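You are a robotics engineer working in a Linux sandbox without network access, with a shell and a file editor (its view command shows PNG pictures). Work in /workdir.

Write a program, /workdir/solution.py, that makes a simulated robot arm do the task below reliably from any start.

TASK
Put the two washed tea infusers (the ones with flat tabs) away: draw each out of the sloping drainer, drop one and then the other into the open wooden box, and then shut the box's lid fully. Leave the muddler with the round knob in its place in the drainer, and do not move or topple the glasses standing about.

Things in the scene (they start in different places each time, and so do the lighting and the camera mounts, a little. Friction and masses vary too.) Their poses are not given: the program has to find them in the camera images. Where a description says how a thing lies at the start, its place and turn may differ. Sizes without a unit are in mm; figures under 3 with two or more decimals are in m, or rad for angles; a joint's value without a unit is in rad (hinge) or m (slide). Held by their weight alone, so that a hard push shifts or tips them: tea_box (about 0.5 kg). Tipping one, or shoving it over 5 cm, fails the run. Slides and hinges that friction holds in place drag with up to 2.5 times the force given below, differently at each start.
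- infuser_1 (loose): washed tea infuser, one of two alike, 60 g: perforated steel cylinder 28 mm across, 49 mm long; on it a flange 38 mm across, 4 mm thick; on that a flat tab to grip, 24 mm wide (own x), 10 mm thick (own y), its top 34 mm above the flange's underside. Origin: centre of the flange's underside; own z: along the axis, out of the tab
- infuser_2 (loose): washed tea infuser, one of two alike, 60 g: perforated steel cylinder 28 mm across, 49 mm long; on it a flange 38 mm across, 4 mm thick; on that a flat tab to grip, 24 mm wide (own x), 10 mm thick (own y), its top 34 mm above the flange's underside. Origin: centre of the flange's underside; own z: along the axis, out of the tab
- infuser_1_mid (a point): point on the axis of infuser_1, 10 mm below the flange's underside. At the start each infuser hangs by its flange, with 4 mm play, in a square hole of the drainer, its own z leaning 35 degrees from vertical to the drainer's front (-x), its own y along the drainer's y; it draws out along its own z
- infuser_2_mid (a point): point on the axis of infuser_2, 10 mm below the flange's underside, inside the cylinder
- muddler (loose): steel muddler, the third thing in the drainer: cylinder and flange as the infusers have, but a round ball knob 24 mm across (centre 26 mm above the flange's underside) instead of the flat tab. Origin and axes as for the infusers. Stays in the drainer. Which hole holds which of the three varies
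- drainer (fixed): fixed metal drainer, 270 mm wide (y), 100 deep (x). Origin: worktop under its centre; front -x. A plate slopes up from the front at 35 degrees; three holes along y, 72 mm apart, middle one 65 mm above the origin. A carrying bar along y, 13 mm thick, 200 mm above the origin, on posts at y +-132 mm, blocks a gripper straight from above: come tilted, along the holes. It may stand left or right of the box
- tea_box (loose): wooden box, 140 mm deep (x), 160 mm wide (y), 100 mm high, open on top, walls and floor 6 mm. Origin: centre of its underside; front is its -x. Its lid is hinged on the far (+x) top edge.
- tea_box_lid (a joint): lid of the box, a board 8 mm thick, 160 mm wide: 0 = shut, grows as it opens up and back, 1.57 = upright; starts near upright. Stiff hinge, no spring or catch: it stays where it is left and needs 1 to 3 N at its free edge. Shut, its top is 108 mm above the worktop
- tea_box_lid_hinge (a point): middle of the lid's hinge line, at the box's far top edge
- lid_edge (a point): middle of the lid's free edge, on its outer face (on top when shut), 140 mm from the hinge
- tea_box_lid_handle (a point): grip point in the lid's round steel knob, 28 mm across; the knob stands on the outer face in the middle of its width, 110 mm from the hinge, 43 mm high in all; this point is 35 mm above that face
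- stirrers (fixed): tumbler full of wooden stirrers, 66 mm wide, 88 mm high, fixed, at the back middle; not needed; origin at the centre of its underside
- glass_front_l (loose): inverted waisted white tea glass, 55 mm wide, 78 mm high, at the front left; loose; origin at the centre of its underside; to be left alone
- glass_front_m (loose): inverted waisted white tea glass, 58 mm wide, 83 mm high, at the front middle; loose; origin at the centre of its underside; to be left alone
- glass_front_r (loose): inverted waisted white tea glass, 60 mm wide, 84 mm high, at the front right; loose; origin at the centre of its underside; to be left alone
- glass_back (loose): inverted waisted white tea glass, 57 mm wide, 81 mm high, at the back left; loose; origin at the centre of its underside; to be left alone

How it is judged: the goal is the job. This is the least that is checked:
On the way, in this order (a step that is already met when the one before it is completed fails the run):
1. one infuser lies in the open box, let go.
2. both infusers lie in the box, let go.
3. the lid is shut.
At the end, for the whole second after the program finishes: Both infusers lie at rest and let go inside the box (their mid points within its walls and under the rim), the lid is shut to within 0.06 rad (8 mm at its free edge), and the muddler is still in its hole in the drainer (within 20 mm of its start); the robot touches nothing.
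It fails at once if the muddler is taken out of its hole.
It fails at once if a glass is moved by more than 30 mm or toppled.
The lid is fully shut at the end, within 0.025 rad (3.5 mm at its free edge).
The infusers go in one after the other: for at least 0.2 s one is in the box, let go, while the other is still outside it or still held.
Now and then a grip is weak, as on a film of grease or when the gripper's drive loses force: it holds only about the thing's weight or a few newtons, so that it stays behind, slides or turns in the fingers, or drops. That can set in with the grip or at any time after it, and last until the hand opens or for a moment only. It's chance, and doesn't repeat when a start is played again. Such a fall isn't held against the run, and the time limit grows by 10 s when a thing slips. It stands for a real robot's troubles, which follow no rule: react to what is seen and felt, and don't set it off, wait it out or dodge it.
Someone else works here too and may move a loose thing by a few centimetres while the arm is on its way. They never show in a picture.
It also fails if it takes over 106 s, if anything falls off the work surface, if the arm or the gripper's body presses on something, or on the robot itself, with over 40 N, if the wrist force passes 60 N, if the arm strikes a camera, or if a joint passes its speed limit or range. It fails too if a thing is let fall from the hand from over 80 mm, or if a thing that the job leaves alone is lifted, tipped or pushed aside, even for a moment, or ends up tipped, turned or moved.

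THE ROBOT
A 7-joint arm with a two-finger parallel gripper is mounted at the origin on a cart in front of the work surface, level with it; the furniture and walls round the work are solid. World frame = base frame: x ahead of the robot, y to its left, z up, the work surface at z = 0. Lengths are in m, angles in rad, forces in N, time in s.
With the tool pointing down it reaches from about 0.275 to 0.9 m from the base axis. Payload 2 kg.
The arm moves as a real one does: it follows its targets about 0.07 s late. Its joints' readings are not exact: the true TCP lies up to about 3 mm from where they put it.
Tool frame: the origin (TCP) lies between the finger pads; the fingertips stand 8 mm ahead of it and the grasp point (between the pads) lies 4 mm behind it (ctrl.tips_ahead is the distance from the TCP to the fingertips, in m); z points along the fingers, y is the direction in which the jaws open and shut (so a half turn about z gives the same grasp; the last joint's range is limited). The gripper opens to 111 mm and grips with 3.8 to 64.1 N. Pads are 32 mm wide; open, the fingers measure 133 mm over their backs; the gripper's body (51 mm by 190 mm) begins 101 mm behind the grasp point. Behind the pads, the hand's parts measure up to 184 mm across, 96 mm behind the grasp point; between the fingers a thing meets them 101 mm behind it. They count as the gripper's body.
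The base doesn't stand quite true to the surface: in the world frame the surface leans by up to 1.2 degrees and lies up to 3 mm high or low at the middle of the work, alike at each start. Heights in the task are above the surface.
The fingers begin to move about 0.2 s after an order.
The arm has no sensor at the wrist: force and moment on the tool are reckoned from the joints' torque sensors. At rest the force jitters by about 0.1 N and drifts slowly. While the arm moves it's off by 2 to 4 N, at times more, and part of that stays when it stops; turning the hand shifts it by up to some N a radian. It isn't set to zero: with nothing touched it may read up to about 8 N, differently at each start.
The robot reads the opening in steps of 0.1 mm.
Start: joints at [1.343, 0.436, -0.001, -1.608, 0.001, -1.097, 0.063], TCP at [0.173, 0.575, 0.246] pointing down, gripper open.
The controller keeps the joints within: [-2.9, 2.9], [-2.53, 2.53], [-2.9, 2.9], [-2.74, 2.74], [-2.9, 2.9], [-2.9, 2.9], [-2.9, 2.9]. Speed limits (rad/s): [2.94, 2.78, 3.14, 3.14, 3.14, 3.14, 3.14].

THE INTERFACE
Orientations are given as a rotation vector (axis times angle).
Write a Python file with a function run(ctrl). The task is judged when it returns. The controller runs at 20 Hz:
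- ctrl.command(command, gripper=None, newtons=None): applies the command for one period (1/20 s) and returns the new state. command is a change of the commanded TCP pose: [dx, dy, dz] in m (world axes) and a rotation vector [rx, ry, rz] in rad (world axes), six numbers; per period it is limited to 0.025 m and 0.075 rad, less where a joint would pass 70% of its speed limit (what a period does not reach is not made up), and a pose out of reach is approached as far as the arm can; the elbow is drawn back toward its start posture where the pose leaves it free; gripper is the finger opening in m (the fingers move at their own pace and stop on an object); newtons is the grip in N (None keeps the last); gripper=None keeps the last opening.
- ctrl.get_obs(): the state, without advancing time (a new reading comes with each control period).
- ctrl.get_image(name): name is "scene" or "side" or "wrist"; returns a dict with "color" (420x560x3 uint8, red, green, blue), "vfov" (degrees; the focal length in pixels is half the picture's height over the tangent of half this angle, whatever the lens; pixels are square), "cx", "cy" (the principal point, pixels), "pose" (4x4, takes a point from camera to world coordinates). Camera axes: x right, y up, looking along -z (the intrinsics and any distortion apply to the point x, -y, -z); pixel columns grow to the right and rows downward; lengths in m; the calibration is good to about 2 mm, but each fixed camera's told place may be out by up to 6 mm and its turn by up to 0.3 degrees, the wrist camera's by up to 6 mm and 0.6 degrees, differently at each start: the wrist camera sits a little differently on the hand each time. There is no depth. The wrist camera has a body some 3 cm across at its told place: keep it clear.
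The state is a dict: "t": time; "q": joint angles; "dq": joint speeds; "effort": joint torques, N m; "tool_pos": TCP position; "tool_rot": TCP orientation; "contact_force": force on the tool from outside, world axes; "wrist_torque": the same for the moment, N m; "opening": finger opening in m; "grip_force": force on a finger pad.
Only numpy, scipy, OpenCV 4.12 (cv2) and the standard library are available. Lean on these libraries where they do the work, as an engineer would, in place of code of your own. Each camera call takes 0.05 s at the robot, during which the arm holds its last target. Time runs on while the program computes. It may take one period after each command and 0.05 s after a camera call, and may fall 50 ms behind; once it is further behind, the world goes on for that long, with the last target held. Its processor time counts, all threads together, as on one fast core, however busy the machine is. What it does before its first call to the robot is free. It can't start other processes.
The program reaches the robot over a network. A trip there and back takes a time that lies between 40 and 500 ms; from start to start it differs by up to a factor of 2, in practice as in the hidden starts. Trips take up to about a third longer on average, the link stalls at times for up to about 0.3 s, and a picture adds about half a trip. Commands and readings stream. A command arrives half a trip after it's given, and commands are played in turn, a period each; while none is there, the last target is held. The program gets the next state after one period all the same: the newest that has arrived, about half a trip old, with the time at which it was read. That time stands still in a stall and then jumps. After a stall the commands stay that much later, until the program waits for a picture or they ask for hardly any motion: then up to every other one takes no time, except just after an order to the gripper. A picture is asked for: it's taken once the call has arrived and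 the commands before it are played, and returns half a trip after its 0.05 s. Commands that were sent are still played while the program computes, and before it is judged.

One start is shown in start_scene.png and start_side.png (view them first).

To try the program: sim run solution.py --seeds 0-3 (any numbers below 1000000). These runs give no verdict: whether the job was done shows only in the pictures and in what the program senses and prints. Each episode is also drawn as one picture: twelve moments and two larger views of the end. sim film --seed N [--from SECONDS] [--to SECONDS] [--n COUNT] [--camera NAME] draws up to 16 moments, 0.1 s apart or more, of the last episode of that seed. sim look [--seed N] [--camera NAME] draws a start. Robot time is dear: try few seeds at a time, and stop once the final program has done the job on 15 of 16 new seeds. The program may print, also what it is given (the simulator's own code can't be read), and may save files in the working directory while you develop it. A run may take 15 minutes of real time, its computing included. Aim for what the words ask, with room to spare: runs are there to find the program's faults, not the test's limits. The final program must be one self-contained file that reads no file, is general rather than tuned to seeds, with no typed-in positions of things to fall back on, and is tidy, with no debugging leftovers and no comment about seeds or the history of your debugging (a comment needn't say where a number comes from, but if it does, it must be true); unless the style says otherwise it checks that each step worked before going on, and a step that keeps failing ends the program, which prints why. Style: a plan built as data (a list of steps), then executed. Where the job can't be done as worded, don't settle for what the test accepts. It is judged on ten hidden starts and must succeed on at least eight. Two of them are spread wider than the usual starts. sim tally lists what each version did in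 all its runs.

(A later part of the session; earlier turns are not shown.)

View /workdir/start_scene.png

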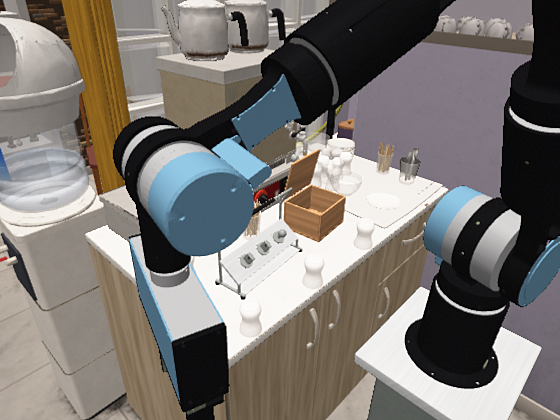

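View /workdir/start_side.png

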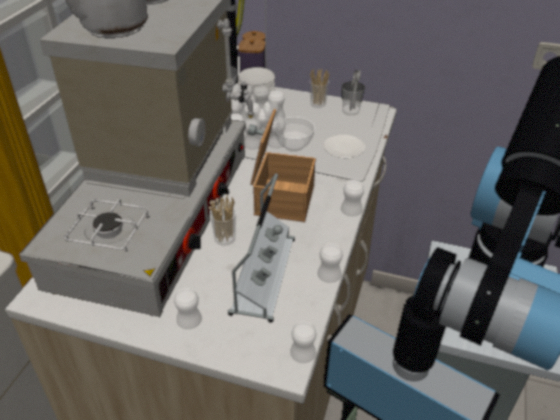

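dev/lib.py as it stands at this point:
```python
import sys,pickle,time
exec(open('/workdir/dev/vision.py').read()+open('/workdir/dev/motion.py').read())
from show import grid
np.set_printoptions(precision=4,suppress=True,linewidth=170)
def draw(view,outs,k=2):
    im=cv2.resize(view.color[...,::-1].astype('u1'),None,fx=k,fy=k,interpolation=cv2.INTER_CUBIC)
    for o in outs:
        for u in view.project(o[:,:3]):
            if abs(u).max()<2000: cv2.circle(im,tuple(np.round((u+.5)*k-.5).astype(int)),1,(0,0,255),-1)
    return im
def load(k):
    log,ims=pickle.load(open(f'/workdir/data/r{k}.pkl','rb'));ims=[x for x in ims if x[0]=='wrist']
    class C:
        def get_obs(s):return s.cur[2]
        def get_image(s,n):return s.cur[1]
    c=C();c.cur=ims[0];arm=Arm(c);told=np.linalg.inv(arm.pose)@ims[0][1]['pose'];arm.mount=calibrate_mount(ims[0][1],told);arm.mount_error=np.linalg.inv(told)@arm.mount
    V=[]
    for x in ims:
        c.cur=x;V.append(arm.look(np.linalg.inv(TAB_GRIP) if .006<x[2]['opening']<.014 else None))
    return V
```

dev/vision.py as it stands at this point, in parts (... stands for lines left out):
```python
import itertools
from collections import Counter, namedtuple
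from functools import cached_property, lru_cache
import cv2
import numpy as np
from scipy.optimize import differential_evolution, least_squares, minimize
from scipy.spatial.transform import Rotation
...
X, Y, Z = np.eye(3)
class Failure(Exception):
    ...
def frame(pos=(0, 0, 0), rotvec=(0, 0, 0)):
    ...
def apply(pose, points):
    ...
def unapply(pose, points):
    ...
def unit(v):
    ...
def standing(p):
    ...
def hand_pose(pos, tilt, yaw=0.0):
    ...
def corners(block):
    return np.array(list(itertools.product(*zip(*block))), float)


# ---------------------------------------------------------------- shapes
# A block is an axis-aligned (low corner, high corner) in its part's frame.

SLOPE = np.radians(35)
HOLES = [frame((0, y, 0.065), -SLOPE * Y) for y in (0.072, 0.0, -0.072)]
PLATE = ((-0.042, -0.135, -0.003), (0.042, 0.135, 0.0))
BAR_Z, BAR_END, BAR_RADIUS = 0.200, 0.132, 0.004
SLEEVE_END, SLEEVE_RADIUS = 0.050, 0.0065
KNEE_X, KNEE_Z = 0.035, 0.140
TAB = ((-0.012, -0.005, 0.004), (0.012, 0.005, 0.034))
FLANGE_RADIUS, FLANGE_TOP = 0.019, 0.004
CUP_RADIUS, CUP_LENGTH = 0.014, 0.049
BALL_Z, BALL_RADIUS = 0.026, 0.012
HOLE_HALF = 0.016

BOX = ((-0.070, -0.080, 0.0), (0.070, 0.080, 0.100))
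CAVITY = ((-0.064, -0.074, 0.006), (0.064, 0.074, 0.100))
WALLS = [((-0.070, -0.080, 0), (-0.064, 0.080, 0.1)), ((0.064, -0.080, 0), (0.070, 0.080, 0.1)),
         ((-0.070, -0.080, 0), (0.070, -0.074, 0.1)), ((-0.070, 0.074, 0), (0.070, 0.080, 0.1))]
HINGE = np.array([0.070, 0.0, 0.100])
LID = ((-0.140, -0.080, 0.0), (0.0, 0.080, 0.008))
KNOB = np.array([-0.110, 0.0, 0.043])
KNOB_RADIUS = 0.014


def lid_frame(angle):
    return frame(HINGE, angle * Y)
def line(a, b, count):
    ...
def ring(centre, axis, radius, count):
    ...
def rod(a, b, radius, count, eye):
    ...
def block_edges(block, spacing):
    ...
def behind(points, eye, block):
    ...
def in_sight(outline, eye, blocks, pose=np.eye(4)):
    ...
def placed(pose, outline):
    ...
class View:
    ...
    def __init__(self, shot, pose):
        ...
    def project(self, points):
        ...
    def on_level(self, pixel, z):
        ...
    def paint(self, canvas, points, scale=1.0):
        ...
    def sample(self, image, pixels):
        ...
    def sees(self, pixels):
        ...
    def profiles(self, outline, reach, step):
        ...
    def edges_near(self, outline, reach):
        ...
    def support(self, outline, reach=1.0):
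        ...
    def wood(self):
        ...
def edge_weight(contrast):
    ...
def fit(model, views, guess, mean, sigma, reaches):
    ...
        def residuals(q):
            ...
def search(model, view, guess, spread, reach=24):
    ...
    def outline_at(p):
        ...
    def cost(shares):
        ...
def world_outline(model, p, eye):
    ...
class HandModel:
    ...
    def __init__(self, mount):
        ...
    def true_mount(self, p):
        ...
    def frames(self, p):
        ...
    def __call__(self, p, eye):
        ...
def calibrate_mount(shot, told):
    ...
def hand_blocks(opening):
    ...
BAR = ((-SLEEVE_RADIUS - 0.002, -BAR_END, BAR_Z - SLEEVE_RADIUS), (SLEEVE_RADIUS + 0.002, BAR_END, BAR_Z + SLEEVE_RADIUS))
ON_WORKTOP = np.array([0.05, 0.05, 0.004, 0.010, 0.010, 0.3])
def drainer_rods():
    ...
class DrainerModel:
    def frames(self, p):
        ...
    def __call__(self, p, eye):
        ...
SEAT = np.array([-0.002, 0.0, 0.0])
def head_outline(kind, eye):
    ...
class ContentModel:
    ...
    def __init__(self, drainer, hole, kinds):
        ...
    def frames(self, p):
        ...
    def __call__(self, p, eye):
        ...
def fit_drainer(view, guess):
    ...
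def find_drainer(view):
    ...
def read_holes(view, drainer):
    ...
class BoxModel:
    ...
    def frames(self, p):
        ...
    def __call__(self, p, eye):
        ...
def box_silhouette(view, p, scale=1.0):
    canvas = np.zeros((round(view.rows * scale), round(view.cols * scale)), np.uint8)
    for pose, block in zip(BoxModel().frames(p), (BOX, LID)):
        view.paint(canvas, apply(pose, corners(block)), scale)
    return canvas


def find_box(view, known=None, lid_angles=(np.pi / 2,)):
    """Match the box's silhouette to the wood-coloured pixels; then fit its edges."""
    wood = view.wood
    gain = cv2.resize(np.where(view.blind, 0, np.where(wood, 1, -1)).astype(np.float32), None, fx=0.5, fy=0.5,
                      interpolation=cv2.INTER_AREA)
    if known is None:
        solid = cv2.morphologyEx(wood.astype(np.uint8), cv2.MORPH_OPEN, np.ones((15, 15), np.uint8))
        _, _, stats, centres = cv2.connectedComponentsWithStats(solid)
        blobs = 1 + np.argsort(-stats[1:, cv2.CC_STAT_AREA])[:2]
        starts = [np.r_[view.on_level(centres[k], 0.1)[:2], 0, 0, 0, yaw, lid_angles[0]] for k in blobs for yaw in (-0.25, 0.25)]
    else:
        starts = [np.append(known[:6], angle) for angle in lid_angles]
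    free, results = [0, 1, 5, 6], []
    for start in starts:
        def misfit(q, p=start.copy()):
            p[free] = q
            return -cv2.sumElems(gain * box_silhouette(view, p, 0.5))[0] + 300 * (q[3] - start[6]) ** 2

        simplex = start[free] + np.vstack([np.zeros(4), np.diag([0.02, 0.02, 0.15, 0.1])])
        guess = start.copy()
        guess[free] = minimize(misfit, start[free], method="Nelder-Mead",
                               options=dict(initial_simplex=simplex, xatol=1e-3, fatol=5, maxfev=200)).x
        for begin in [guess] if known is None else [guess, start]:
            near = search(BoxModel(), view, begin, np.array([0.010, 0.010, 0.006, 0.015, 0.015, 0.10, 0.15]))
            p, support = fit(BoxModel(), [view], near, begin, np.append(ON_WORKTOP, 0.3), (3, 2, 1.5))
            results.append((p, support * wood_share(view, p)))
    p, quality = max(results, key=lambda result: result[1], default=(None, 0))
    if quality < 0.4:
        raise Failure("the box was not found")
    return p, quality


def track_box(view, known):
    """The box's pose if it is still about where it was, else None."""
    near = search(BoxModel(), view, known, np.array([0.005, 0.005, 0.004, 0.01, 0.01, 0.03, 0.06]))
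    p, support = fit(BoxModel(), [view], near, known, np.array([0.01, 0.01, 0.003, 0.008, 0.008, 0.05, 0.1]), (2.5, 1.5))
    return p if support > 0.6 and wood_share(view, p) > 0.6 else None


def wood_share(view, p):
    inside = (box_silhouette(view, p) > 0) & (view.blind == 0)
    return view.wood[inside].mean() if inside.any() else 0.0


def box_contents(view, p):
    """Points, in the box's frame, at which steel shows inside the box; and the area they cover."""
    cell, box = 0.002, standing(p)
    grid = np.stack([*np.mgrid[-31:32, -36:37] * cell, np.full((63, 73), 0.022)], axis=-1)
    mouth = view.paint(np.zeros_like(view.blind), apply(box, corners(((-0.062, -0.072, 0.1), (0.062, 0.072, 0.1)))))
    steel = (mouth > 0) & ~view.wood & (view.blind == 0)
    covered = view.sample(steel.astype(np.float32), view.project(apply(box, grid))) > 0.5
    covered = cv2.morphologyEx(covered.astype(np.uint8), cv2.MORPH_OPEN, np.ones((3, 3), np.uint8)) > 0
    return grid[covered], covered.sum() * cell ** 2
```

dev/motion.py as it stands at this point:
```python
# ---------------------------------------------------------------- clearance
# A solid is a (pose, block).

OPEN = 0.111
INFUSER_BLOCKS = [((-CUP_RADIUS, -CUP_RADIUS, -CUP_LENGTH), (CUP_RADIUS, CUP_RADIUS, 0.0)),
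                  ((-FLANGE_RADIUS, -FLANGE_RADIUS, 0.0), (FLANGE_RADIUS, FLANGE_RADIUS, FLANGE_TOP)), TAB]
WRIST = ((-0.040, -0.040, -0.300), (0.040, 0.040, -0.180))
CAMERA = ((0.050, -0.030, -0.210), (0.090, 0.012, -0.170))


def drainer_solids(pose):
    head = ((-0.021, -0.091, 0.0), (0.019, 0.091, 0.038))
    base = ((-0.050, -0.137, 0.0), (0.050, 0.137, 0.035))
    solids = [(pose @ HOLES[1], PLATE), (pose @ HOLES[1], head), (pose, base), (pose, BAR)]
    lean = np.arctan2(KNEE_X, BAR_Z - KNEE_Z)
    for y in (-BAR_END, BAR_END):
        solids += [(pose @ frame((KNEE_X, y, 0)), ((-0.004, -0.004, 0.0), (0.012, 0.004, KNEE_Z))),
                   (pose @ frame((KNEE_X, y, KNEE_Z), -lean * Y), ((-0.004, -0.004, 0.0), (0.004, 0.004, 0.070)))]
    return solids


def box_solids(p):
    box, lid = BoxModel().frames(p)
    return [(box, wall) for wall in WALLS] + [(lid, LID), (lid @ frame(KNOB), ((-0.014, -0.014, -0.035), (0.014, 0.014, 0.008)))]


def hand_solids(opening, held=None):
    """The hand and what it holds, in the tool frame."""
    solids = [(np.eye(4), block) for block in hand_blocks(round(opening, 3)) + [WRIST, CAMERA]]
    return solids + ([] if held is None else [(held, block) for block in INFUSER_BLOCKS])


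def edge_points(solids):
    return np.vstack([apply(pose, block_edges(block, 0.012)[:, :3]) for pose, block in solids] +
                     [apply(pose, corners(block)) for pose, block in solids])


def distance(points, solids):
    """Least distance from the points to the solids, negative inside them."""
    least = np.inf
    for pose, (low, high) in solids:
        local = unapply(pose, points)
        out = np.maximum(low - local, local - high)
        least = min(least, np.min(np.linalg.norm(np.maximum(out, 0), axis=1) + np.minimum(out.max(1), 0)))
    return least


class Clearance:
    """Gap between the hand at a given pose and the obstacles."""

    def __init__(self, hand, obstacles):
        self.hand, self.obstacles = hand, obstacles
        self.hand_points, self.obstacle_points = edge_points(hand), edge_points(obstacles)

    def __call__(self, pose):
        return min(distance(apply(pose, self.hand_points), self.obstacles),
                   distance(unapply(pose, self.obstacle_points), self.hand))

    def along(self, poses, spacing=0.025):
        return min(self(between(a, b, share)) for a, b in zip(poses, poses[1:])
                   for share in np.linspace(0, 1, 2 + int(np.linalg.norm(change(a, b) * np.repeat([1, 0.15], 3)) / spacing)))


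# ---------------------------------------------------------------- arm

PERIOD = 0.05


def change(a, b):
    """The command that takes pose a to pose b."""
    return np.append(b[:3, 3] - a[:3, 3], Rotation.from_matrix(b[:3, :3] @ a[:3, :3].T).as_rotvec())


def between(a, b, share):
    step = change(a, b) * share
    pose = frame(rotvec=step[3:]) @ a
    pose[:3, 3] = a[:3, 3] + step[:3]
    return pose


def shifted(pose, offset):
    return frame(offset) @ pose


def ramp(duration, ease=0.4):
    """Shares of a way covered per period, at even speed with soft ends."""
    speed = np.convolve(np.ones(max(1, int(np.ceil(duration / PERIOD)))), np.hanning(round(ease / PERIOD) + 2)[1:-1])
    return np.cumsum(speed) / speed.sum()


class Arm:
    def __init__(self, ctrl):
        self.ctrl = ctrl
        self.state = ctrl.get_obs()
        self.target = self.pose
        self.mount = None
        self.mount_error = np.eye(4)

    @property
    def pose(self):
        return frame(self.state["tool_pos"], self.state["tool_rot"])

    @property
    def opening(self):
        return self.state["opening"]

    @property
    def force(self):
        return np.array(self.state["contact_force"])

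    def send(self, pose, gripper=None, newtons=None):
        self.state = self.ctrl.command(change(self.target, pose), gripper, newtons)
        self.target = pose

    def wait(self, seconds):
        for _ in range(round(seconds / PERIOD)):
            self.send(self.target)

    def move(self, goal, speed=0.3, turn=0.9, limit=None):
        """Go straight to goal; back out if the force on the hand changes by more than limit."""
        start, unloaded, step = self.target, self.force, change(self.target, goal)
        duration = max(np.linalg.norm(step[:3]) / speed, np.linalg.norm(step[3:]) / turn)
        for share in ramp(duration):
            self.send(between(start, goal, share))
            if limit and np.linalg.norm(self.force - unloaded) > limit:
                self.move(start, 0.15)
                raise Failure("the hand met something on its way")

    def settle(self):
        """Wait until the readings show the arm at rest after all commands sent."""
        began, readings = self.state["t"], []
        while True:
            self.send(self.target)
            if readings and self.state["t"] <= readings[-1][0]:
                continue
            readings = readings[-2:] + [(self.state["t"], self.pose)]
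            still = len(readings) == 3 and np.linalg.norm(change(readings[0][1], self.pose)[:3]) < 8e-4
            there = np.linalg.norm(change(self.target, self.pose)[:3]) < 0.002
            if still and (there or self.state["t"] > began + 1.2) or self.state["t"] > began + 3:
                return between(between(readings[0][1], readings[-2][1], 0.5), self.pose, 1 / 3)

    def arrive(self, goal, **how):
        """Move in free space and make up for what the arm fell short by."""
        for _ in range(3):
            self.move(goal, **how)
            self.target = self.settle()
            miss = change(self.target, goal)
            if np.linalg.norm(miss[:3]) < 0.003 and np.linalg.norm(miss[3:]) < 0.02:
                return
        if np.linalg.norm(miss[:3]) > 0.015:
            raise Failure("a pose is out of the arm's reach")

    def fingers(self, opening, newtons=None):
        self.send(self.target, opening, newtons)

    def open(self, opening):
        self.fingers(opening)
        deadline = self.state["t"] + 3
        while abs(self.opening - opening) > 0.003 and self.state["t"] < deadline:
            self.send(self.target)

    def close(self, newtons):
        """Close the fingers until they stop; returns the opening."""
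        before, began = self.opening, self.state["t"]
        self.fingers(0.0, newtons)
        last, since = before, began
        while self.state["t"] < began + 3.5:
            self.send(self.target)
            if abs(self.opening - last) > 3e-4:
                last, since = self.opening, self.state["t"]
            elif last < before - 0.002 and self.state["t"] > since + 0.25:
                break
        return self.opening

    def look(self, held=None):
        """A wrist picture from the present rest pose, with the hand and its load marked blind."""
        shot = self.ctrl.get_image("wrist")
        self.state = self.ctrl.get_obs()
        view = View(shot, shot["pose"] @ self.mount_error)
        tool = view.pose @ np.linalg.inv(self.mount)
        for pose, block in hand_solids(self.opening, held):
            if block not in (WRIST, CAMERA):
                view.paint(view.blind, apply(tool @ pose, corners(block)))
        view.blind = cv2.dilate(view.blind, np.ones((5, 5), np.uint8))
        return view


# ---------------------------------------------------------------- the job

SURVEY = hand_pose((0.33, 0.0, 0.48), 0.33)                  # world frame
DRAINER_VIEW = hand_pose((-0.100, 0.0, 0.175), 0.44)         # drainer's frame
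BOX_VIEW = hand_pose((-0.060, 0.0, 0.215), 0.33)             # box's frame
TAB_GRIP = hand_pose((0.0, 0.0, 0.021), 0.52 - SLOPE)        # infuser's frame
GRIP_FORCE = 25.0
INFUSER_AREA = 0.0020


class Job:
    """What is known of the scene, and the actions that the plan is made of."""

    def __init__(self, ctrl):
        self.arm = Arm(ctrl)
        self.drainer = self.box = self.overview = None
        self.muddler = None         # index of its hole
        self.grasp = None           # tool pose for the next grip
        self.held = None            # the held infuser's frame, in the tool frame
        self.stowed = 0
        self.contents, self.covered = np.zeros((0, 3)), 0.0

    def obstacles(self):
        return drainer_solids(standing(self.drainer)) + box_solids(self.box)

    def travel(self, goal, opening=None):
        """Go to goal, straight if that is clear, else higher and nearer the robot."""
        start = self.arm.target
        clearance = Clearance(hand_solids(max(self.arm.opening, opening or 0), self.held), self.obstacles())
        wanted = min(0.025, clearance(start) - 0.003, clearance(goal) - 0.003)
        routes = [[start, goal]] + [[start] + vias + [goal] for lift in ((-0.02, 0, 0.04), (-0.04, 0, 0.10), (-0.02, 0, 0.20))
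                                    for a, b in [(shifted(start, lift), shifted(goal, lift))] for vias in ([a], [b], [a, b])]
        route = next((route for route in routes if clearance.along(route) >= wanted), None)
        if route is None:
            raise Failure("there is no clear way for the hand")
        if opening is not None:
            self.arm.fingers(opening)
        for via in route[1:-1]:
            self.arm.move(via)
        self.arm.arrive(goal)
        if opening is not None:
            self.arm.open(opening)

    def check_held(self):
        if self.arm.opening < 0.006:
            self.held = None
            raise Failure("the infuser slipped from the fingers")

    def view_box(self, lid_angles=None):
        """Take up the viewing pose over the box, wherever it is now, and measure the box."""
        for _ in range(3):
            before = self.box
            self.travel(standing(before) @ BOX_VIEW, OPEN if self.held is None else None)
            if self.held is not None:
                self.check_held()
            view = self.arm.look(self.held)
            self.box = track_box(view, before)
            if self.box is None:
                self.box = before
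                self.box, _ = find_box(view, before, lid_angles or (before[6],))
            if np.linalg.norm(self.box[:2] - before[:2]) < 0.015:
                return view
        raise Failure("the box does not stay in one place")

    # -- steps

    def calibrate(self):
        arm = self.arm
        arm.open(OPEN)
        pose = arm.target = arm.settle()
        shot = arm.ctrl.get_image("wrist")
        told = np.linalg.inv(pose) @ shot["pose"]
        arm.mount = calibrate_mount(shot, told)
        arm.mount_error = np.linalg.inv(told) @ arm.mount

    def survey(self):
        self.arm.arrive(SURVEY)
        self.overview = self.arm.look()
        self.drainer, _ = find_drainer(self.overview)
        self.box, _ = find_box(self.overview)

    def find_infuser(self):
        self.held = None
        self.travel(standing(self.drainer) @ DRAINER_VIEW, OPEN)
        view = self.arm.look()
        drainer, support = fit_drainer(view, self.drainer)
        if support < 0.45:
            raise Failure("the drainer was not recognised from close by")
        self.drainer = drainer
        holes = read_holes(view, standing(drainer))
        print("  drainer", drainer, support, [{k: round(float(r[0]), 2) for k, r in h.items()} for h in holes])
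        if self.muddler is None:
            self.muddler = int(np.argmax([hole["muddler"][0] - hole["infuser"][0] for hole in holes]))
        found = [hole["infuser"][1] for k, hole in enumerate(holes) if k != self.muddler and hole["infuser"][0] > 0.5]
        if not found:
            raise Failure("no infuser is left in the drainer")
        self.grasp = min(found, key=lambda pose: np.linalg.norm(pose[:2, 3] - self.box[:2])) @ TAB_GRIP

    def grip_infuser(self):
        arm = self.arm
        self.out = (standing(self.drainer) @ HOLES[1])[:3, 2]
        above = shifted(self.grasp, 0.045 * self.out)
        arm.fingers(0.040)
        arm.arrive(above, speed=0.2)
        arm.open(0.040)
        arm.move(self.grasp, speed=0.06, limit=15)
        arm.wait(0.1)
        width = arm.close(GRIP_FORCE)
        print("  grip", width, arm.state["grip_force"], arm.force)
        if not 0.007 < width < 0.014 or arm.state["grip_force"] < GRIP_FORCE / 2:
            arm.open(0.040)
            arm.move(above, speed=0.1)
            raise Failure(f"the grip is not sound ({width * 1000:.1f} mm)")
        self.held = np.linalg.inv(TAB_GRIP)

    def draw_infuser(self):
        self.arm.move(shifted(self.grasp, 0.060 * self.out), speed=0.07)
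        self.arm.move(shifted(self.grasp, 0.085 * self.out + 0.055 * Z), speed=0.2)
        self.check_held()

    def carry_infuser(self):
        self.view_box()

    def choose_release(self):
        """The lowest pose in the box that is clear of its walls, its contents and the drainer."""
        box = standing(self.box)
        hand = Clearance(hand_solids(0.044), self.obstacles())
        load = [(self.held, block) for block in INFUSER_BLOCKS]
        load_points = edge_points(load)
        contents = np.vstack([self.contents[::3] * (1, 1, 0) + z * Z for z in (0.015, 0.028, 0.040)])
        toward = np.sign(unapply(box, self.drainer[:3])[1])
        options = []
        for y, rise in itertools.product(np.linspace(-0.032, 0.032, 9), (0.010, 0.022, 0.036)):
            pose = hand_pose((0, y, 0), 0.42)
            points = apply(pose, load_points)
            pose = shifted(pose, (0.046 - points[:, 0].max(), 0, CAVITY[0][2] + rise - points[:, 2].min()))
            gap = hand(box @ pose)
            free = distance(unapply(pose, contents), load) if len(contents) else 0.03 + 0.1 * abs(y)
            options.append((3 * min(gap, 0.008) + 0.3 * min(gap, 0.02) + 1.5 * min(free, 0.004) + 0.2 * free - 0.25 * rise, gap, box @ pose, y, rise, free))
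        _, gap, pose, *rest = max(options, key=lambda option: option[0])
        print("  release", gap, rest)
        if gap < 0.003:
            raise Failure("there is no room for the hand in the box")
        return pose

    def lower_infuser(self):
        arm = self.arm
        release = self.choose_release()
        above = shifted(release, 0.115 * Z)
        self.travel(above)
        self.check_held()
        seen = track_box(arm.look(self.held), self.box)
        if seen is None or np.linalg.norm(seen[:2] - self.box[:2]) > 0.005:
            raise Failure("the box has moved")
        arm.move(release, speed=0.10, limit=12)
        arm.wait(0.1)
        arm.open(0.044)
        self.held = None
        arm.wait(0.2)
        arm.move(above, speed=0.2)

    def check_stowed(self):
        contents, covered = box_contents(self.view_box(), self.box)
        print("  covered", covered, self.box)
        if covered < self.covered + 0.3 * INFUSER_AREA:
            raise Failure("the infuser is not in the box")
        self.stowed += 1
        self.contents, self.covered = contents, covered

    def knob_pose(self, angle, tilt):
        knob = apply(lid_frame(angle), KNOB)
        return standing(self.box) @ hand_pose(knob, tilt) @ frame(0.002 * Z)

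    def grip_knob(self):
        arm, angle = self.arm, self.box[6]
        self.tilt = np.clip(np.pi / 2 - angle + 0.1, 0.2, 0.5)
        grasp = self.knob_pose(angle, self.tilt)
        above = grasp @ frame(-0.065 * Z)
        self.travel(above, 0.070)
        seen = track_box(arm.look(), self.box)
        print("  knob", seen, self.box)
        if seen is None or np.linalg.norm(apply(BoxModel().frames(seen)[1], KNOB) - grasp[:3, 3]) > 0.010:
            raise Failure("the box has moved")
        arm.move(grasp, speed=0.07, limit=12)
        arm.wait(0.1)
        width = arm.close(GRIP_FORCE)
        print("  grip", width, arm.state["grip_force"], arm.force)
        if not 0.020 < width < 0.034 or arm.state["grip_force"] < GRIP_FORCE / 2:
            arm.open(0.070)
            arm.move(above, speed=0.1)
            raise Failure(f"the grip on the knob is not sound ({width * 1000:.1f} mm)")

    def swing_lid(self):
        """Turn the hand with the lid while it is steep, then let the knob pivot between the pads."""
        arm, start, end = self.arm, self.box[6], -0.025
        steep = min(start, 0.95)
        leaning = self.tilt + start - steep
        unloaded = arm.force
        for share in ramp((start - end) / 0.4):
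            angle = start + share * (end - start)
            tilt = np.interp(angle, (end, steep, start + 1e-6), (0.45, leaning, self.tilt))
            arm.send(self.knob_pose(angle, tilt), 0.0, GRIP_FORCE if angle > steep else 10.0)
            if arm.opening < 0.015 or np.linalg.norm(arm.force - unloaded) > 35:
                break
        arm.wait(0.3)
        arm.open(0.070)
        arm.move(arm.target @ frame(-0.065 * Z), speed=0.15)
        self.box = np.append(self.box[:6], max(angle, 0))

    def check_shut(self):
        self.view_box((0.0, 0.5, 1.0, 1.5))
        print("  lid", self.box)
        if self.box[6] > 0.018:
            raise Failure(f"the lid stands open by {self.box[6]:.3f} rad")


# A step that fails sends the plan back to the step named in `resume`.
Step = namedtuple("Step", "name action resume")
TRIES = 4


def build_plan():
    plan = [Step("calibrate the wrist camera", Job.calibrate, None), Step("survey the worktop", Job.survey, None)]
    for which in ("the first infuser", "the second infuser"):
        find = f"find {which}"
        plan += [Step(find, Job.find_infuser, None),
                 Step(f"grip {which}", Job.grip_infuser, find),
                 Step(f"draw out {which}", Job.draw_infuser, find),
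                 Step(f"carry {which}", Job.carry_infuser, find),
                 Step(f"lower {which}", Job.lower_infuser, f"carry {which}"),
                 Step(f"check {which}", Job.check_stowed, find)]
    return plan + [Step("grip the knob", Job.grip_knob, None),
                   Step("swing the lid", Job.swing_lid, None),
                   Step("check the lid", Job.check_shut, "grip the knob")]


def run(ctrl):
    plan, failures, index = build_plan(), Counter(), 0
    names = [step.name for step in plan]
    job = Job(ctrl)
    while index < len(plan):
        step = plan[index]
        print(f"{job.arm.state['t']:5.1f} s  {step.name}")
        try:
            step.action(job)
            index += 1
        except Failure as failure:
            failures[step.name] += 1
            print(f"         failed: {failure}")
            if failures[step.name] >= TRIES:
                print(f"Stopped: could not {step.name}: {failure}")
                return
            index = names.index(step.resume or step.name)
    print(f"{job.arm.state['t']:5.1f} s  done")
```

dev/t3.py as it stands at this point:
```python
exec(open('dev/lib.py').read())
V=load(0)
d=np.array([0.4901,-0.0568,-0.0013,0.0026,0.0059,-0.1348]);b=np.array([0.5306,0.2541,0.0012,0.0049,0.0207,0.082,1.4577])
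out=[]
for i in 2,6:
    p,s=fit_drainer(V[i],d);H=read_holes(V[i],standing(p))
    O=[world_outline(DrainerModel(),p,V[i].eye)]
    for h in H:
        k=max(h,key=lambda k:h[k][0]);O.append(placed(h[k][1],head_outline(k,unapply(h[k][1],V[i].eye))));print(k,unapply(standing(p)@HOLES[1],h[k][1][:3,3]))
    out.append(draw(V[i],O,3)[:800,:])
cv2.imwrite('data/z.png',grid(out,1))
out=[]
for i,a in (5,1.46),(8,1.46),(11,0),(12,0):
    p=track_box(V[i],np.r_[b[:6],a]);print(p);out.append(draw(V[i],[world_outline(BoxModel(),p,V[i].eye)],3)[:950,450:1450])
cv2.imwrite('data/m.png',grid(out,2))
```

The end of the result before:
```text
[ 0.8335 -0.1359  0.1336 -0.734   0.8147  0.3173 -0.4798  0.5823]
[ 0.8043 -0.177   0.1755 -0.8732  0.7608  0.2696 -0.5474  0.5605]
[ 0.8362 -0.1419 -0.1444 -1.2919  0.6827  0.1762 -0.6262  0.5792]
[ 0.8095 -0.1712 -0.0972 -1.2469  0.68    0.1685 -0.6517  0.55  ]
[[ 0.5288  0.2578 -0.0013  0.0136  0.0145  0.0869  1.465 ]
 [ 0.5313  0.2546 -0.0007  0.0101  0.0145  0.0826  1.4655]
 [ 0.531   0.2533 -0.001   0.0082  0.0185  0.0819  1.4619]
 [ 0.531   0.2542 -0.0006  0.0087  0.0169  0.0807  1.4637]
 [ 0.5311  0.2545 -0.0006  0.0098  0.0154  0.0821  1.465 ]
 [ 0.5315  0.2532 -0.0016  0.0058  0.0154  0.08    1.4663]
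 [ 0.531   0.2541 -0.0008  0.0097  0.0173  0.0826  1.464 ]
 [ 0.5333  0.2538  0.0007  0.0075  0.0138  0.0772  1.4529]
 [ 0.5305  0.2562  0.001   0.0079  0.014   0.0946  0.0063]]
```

```bash
cd /workdir; python3 - <<'E'
s=open('dev/vision.py').read()
s=s.replace("PLATE = ((-0.042, -0.135, -0.003), (0.042, 0.135, 0.0))","PLATE = ((-0.041, -0.135, -0.003), (0.041, 0.135, 0.0))")
s=s.replace("SLEEVE_END, SLEEVE_RADIUS = 0.050,","SLEEVE_END, SLEEVE_RADIUS = 0.0505,")
s=s.replace("LID = ((-0.140, -0.080, 0.0), (0.0, 0.080, 0.008))","LID = ((-0.140, -0.0795, 0.0007), (-0.001, 0.0795, 0.008))")
s=s.replace('''    p, support = fit(BoxModel(), [view], near, known, np.array([0.01, 0.01, 0.003, 0.008, 0.008, 0.05, 0.1]), (2.5, 1.5))''','''    p, support = fit(BoxModel(), [view], near, known, np.array([0.01, 0.01, 0.002, 0.005, 0.005, 0.05, 0.1]), (2.5, 1.5))''')
open('dev/vision.py','w').write(s)
s=open('dev/motion.py').read()
s=s.replace("hand_pose((-0.060, 0.0, 0.215), 0.33)","hand_pose((-0.065, 0.0, 0.240), 0.33)")
s=s.replace("GRIP_FORCE = 25.0","GRIP_FORCE, KNOB_FORCE, PIVOT_FORCE = 25.0, 45.0, 10.0")
a=s.index("    def knob_pose");b=s.index("# A step that fails")
s=s[:a]+'''    def knob_pose(self, angle, tilt, inward=0.0):
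        """The hand on the knob at a lid angle, the knob drawn toward the hinge by `inward`."""
        knob = apply(lid_frame(angle), KNOB - inward * unit(KNOB))
        return standing(self.box) @ hand_pose(knob, tilt) @ frame(0.002 * Z)

    def knob_tilt(self):
        return np.clip(np.pi / 2 - self.box[6] + 0.1, 0.2, 0.5)

    def grip_knob(self):
        arm = self.arm
        grasp = self.knob_pose(self.box[6], self.knob_tilt())
        above = grasp @ frame(-0.065 * Z)
        self.travel(above, KNOB_OPENING)
        seen = track_box(arm.look(), self.box)
        print("  knob", seen, self.box)
        if seen is None or np.linalg.norm(apply(BoxModel().frames(seen)[1], KNOB) - grasp[:3, 3]) > 0.010:
            raise Failure("the knob is not where it was")
        arm.move(grasp, speed=0.07, limit=12)
        arm.wait(0.1)
        width = arm.close(KNOB_FORCE)
        print("  grip", width, arm.state["grip_force"], arm.force)
        if not 0.023 < width < 0.033 or arm.state["grip_force"] < KNOB_FORCE / 2:
            arm.open(KNOB_OPENING)
            arm.move(above, speed=0.1)
            raise Failure(f"the grip on the knob is not sound ({width * 1000:.1f} mm)")

    def swing_lid(self):
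        """Turn the hand with the lid while it is steep, since a plain pull would tip or drag the box.

        Lower down the knob pivots between the pads, under a light grip that also limits the last press.
        """
        arm, start, tilt = self.arm, self.box[6], self.knob_tilt()
        steep = min(start, 0.95)
        path = []
        for angle in start * (1 - ramp(abs(start) / 0.4)):
            leaning = np.interp(angle, (0, steep, start + 1e-6), (0.55, tilt + start - steep, tilt)) if start > 0.1 else tilt
            inward = np.interp(angle, (steep - 0.3, steep, start - 0.1, start), (0, 0.0015, 0.0015, 0)) if start > 1.1 else 0
            path.append((self.knob_pose(angle, leaning, inward), KNOB_FORCE if angle > steep + 0.1 else PIVOT_FORCE))
        path += [(shifted(path[-1][0], -0.007 * share * Z), PIVOT_FORCE) for share in ramp(0.3)]
        unloaded, trouble = arm.force, None
        for pose, newtons in path:
            arm.send(pose, 0.0, newtons)
            if arm.opening < 0.021 or arm.state["grip_force"] < PIVOT_FORCE / 2:
                trouble = "the knob slipped from the fingers"
            elif np.linalg.norm(arm.force - unloaded) > 38:
                trouble = "the lid resists"
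            if trouble:
                break
        else:
            arm.wait(0.2)
            self.box = np.append(self.box[:6], 0.0)
        arm.open(KNOB_OPENING)
        arm.move(arm.target @ frame(-0.065 * Z), speed=0.15)
        if trouble:
            arm.move(shifted(arm.target, max(0, 0.28 - arm.target[2, 3]) * Z))
            raise Failure(trouble)

    def check_shut(self):
        self.view_box()
        print("  lid", self.box)
        if self.box[6] > 0.015:
            raise Failure(f"the lid stands open by {self.box[6]:.3f} rad")


'''+s[b:]
s=s.replace("INFUSER_AREA =","KNOB_OPENING = 0.070\nINFUSER_AREA =")
s=s.replace("def view_box(self, lid_angles=None)","def view_box(self)").replace("find_box(view, before, lid_angles or (before[6],))","find_box(view, before)")
s=s.replace('''Job.grip_knob, None),
                   Step("swing the lid", Job.swing_lid, None),''','''Job.grip_knob, "check the lid"),
                   Step("swing the lid", Job.swing_lid, "check the lid"),''')
s=s.replace('''    def carry_infuser(self):
''','''    def carry_infuser(self):
        self.check_held()
''').replace("if self.arm.opening < 0.006:","if self.held is None or self.arm.opening < 0.006:").replace("Job.carry_infuser, find)",'Job.carry_infuser, f"check {which}")')
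open('dev/motion.py','w').write(s)
s=open('dev/vision.py').read()
s=s.replace("def find_box(view, known=None, lid_angles=(np.pi / 2,)):","def find_box(view, known=None):").replace("yaw, lid_angles[0]]","yaw, np.pi / 2]").replace("starts = [np.append(known[:6], angle) for angle in lid_angles]","starts = [known] + [np.append(known[:6], angle) for angle in (0.0, 0.5, 1.0, 1.5) if abs(angle - known[6]) > 0.25]")
s=s.replace('''        for begin in [guess] if known is None else [guess, start]:
            near = search(BoxModel(), view, begin, np.array([0.010, 0.010, 0.006, 0.015, 0.015, 0.10, 0.15]))
            p, support = fit(BoxModel(), [view], near, begin, np.append(ON_WORKTOP, 0.3), (3, 2, 1.5))
            results.append((p, support * wood_share(view, p)))
''','''        near = search(BoxModel(), view, guess, np.array([0.010, 0.010, 0.006, 0.015, 0.015, 0.10, 0.15]))
        p, support = fit(BoxModel(), [view], near, guess, np.append(ON_WORKTOP, 0.3), (3, 2, 1.5))
        results.append((p, support * wood_match(view, p)))
        if results[-1][1] > 0.75:
            break
''')
s=s.replace("wood_share(view, p) > 0.6","wood_match(view, p) > 0.85")
a=s.index("def wood_share");b=s.index("def box_contents")
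s=s[:a]+'''def wood_match(view, p):
    """How well, 0 to 1, the box's silhouette agrees with the wood in and around it."""
    silhouette = box_silhouette(view, p)
    mouth = view.paint(np.zeros_like(silhouette), apply(standing(p), corners(MOUTH)))
    counted = (cv2.dilate(silhouette, np.ones((25, 25), np.uint8)) > 0) & (view.blind == 0) & (mouth == 0)
    return np.mean(view.wood[counted] == (silhouette[counted] > 0)) if counted.any() else 0.0


'''+s[b:]
s=s.replace("corners(((-0.062, -0.072, 0.1), (0.062, 0.072, 0.1)))","corners(MOUTH)").replace("HINGE = np","MOUTH = ((-0.062, -0.072, 0.100), (0.062, 0.072, 0.100))\nHINGE = np")
open('dev/vision.py','w').write(s)
E
cat > dev/t5.py <<'E'
exec(open('dev/lib.py').read())
for k in sys.argv[1:]:
  V=load(k);b,q=find_box(V[1]);print(k,b,q)
  for i,v in enumerate(V[2:],2):
    t=track_box(v,b);t0=time.process_time()
    try: f,q=find_box(v,b+[.03,-.02,0,0,0,.1,0])
    except Failure: f,q=None,0
    print(i,t,f,round(q,2),round(time.process_time()-t0,2),None if f is None else (round(wood_match(v,f),3),round(v.support(world_outline(BoxModel(),f,v.eye)),2),round(box_contents(v,f)[1],5)))
E
python3 dev/t5.py 0
```

```text
0 [0.5283 0.2572 0.0006 0.0136 0.01   0.0842 1.4678] 0.797356242039816
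2 [ 0.5294  0.2536 -0.001   0.0101  0.0101  0.0797  1.4678] [ 0.5298  0.2542 -0.0025  0.0068  0.0124  0.0799  1.5341] 0.81 0.16 (np.float64(0.968), np.float32(0.83), np.float64(0.0))
3 [0.5313 0.2548 0.0001 0.0126 0.0111 0.084  1.4674] [0.5313 0.2547 0.0001 0.0114 0.0118 0.0836 1.4668] 0.81 0.24 (np.float64(0.945), np.float32(0.85), np.float64(0.0))
4 [ 0.5316  0.2536 -0.0008  0.0122  0.0126  0.0838  1.4667] [ 0.5315  0.2535 -0.0008  0.0114  0.0139  0.0834  1.4656] 0.85 0.17 (np.float64(0.936), np.float32(0.91), np.float64(0.0))
5 [0.5311 0.2543 0.0001 0.0108 0.0136 0.0817 1.4665] [0.5309 0.2543 0.0003 0.0104 0.0155 0.0815 1.4644] 0.84 0.22 (np.float64(0.941), np.float32(0.89), np.float64(0.00198))
6 [ 0.5293  0.2543 -0.0011  0.0115  0.0094  0.0795  1.4678] [ 0.5299  0.2549 -0.0028  0.0076  0.0093  0.0761  1.4882] 0.77 0.15 (np.float64(0.967), np.float32(0.79), np.float64(0.0))
7 [ 0.5314  0.2547 -0.      0.0122  0.0113  0.0829  1.4675] [0.5312 0.2546 0.0001 0.0114 0.0125 0.0824 1.4663] 0.83 0.16 (np.float64(0.941), np.float32(0.88), np.float64(0.00049))
8 [ 0.5319  0.2536 -0.001   0.0104  0.0115  0.0821  1.4685] [ 0.5319  0.2535 -0.0011  0.0095  0.0119  0.0817  1.4682] 0.85 0.13 (np.float64(0.941), np.float32(0.9), np.float64(0.0))
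9 [0.531  0.2543 0.0001 0.0116 0.0144 0.0832 1.4654] [0.5309 0.2543 0.0002 0.0112 0.0161 0.0831 1.4635] 0.83 0.2 (np.float64(0.939), np.float32(0.89), np.float64(0.00389))
10 [0.5301 0.2536 0.0005 0.0135 0.0124 0.078  1.4794] [0.5301 0.2534 0.0001 0.012  0.0238 0.0762 1.4571] 0.62 0.68 (np.float64(0.862), np.float32(0.72), np.float64(0.00122))
11 None [0.5291 0.2554 0.0006 0.0122 0.0097 0.0974 0.0368] 0.92 0.27 (np.float64(0.943), np.float32(0.98), np.float64(0.00135))
12 None [0.5292 0.2545 0.0001 0.008  0.02   0.0976 0.0272] 0.88 0.33 (np.float64(0.951), np.float32(0.93), np.float64(0.00148))
13 None [0.5308 0.2565 0.0005 0.011  0.0098 0.0947 0.0097] 0.92 0.24 (np.float64(0.941), np.float32(0.98), np.float64(0.0013))
```

```bash
cd /workdir; sed -i 's/wood_match(view, p) > 0.85/wood_match(view, p) > 0.75/' dev/vision.py; cat dev/vision.py dev/motion.py dev/wrap.py > dev/try.py; sim run dev/try.py --seeds 1,2,6,11
```

```text
seed 1: ran (56.62 s, 1.88 s of it while the program computed)
  peaks (forces smoothed over 0.04 s; joint_speed as a share of its limit): {'wrist_N': 20.76, 'joint_speed': 0.68}
  printed:
      0.0 s  calibrate the wrist camera
      0.1 s  survey the worktop
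      4.1 s  find the first infuser
      drainer [ 0.5338  0.071  -0.0019  0.007   0.0142  0.1461] 0.8135324 [{'infuser': 0.26, 'muddler': 0.79, 'empty': 0.59}, {'infuser': 0.76, 'muddler': 0.22, 'empty': 0.41}, {'infuser': 0.66, 'muddler': 0.25, 'empty': 0.61}]
      7.4 s  grip the first infuser
      grip 0.009882 24.974750876426697 [-5.6522 -3.9437 -3.437 ]
     11.3 s  draw out the first infuser
     13.3 s  carry the first infuser
     15.4 s  lower the first infuser
      release 0.023999999999999966 [np.float64(-0.016), 0.01, np.float64(0.031599999999999996)]
     20.6 s  check the first infuser
      covered 0.001908 [ 0.5454 -0.1974 -0.0032  0.0056  0.0099 -0.0154  1.4221]
     22.9 s  find the second infuser
      drainer [ 0.5339  0.0708 -0.0017  0.0064  0.0128  0.1456] 0.7917472 [{'infuser': 0.25, 'muddler': 0.83, 'empty': 0.63}, {'infuser': 0.61, 'muddler': 0.19, 'empty': 0.38}, {'infuser': 0.16, 'muddler': 0.14, 'empty': 0.79}]
     25.3 s  grip the second infuser
      grip 0.009882 24.984019696712494 [-5.0371 -3.025  -3.93  ]
     29.8 s  draw out the second infuser
     31.8 s  carry the second infuser
     34.2 s  lower the second infuser
      release 0.015999999999999973 [np.float64(0.024), 0.01, np.float64(0.012000000000000005)]
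     39.5 s  check the second infuser
      covered 0.003928 [ 0.545  -0.1974 -0.0027  0.0055  0.0125 -0.0153  1.4196]
     41.4 s  grip the knob
      knob [ 0.5443 -0.1979 -0.0026  0.0056  0.0125 -0.0154  1.4268] [ 0.545  -0.1974 -0.0027  0.0055  0.0125 -0.0153  1.4196]
      grip 0.02684 44.99982303008437 [-7.0102 -4.3168 -3.7419]
     46.8 s  swing the lid
     53.0 s  check the lid
      lid [ 0.5446 -0.1966 -0.0024  0.0062  0.0127 -0.0194  0.0079]
     55.2 s  done
    saved 2
seed 2: ran (73.73 s, 2.34 s of it while the program computed)
  peaks (forces smoothed over 0.04 s; joint_speed as a share of its limit): {'wrist_N': 20.08, 'joint_speed': 0.7}; upsets: ['tea_box was moved 19 mm at 17.9 s']
  printed:
      0.0 s  calibrate the wrist camera
      0.2 s  survey the worktop
      3.8 s  find the first infuser
      drainer [ 0.5219 -0.1305 -0.0026  0.0053  0.0119 -0.1094] 0.85584855 [{'infuser': 0.28, 'muddler': 0.85, 'empty': 0.63}, {'infuser': 0.84, 'muddler': 0.29, 'empty': 0.34}, {'infuser': 0.87, 'muddler': 0.28, 'empty': 0.61}]
      7.5 s  grip the first infuser
      grip 0.009882 24.981351792812347 [-2.3982 -2.9015 -6.229 ]
     11.1 s  draw out the first infuser
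     13.1 s  carry the first infuser
     17.1 s  lower the first infuser
      release 0.024 [np.float64(-0.016), 0.01, np.float64(0.031599999999999996)]
             failed: the box has moved
     18.6 s  carry the first infuser
     21.6 s  lower the first infuser
      release 0.02399999999999998 [np.float64(-0.016), 0.01, np.float64(0.031599999999999996)]
     26.6 s  check the first infuser
      covered 0.001952 [ 0.4591  0.2622  0.0014  0.0056  0.0144 -0.1208  1.5215]
     28.5 s  find the second infuser
      drainer [ 0.5218 -0.1306 -0.0028  0.0047  0.0122 -0.1098] 0.8042577 [{'infuser': 0.26, 'muddler': 0.84, 'empty': 0.66}, {'infuser': 0.02, 'muddler': 0.28, 'empty': 0.73}, {'infuser': 0.83, 'muddler': 0.25, 'empty': 0.65}]
     32.0 s  grip the second infuser
      grip 0.009882 24.97999459505081 [-1.9919 -2.3075 -5.7181]
     36.0 s  draw out the second infuser
     38.0 s  carry the second infuser
     43.3 s  lower the second infuser
      release 0.015999999999999993 [np.float64(0.024), 0.01, np.float64(0.012000000000000005)]
     48.5 s  check the second infuser
      covered 0.003964 [ 0.459   0.262   0.0015  0.005   0.0152 -0.1217  1.5207]
     50.3 s  grip the knob
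      knob [ 0.458   0.2619  0.0014  0.0057  0.0162 -0.119   1.5294] [ 0.459   0.262   0.0015  0.005   0.0152 -0.1217  1.5207]
      grip 0.02684 45.00063416431658 [-2.6552 -2.7429 -4.6013]
     55.4 s  swing the lid
     61.9 s  check the lid
      lid [ 0.4578  0.2607  0.003   0.0058  0.0151 -0.1168  0.0402]
             failed: the lid stands open by 0.040 rad
     63.8 s  grip the knob
      knob [ 0.4584  0.2601  0.0018  0.0058  0.0155 -0.1144  0.0448] [ 0.4578  0.2607  0.003   0.0058  0.0151 -0.1168  0.0402]
      grip 0.02684 45.00001167267328 [-5.3406 -1.6944 -2.2383]
     67.8 s  swing the lid
     70.5 s  check the lid
      lid [ 0.4584  0.261   0.003   0.005   0.0154 -0.1186  0.0027]
     72.2 s  done
    saved 4
seed 6: ran (56.67 s, 1.65 s of it while the program computed)
  peaks (forces smoothed over 0.04 s; joint_speed as a share of its limit): {'wrist_N': 23.03, 'joint_speed': 0.53}
  printed:
      0.0 s  calibrate the wrist camera
      0.1 s  survey the worktop
      3.8 s  find the first infuser
      drainer [ 0.5929 -0.1301 -0.0038  0.0089  0.0143 -0.0227] 0.7150548 [{'infuser': 0.21, 'muddler': 0.84, 'empty': 0.64}, {'infuser': 0.82, 'muddler': 0.25, 'empty': 0.39}, {'infuser': 0.85, 'muddler': 0.3, 'empty': 0.66}]
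      7.0 s  grip the first infuser
      grip 0.009882 25.000532269477844 [ 1.1336 -0.6985  3.4738]
     10.7 s  draw out the first infuser
     12.7 s  carry the first infuser
     15.6 s  lower the first infuser
      release 0.023999999999999973 [np.float64(-0.016), 0.01, np.float64(0.031599999999999996)]
     20.7 s  check the first infuser
      covered 0.0019879999999999997 [ 0.5277  0.255  -0.0001  0.0094  0.0123 -0.0364  1.3494]
     22.6 s  find the second infuser
      drainer [ 0.5926 -0.1301 -0.0041  0.0102  0.0152 -0.0241] 0.6550601 [{'infuser': 0.23, 'muddler': 0.87, 'empty': 0.64}, {'infuser': 0.02, 'muddler': 0.17, 'empty': 0.62}, {'infuser': 0.82, 'muddler': 0.28, 'empty': 0.68}]
     25.6 s  grip the second infuser
      grip 0.009882 24.99726176261902 [ 1.59   -0.4784  2.9449]
     29.4 s  draw out the second infuser
     31.4 s  carry the second infuser
     34.6 s  lower the second infuser
      release 0.015999999999999966 [np.float64(0.024), 0.01, np.float64(0.012000000000000005)]
     39.7 s  check the second infuser
      covered 0.003935999999999999 [ 0.5276  0.2549  0.0001  0.0087  0.0117 -0.0369  1.3501]
     42.1 s  grip the knob
      knob [ 0.5269  0.2529 -0.0001  0.0085  0.0119 -0.0341  1.3573] [ 0.5276  0.2549  0.0001  0.0087  0.0117 -0.0369  1.3501]
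      grip 0.02684 45.000273410696536 [ 1.5483 -0.7637  0.4498]
     47.0 s  swing the lid
     53.2 s  check the lid
      lid [ 0.5278  0.2553  0.001   0.0093  0.0115 -0.0238  0.0016]
     55.2 s  done
    saved 1
seed 11: ran (57.45 s, 1.73 s of it while the program computed)
  peaks (forces smoothed over 0.04 s; joint_speed as a share of its limit): {'wrist_N': 20.03, 'joint_speed': 0.7}
  printed:
      0.0 s  calibrate the wrist camera
      0.2 s  survey the worktop
      3.7 s  find the first infuser
      drainer [ 0.5102 -0.1464 -0.0028  0.0052  0.0144 -0.1296] 0.7629297 [{'infuser': 0.63, 'muddler': 0.32, 'empty': 0.48}, {'infuser': 0.71, 'muddler': 0.22, 'empty': 0.38}, {'infuser': 0.29, 'muddler': 0.85, 'empty': 0.29}]
      7.9 s  grip the first infuser
      grip 0.009882 24.98924732208252 [-6.1988  3.6774  0.8101]
     11.5 s  draw out the first infuser
     13.5 s  carry the first infuser
     15.8 s  lower the first infuser
      release 0.023999999999999994 [np.float64(-0.016), 0.01, np.float64(0.031599999999999996)]
     21.0 s  check the first infuser
      covered 0.00196 [ 0.5158  0.243   0.0005  0.0035  0.0111 -0.1008  1.4444]
     22.9 s  find the second infuser
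      drainer [ 0.5103 -0.1465 -0.0027  0.0053  0.0127 -0.1299] 0.7392835 [{'infuser': 0.12, 'muddler': 0.26, 'empty': 0.71}, {'infuser': 0.75, 'muddler': 0.21, 'empty': 0.32}, {'infuser': 0.27, 'muddler': 0.85, 'empty': 0.28}]
     25.8 s  grip the second infuser
      grip 0.009882 24.975573420524597 [-7.69    4.2088 -3.3414]
     29.4 s  draw out the second infuser
     31.4 s  carry the second infuser
     35.4 s  lower the second infuser
      release 0.01599999999999996 [np.float64(0.024), 0.01, np.float64(0.012000000000000005)]
     40.7 s  check the second infuser
      covered 0.003916 [ 0.5155  0.2429  0.0007  0.0047  0.0145 -0.1013  1.4409]
     42.4 s  grip the knob
      knob [ 0.5144  0.242   0.0009  0.0053  0.0203 -0.1003  1.4388] [ 0.5155  0.2429  0.0007  0.0047  0.0145 -0.1013  1.4409]
      grip 0.02684 45.0000038172584 [-4.6325  2.2597 -2.8742]
     47.6 s  swing the lid
     53.9 s  check the lid
      lid [ 0.5152  0.243   0.0013  0.0048  0.0145 -0.092   0.0091]
     56.0 s  done
    saved 3
seed 1 drawn, picture: /workdir/pics/film_8_1.png
seed 2 drawn, picture: /workdir/pics/film_8_2.png
seed 6 drawn, picture: /workdir/pics/film_8_6.png
seed 11 drawn, picture: /workdir/pics/film_8_11.png
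4 run
```

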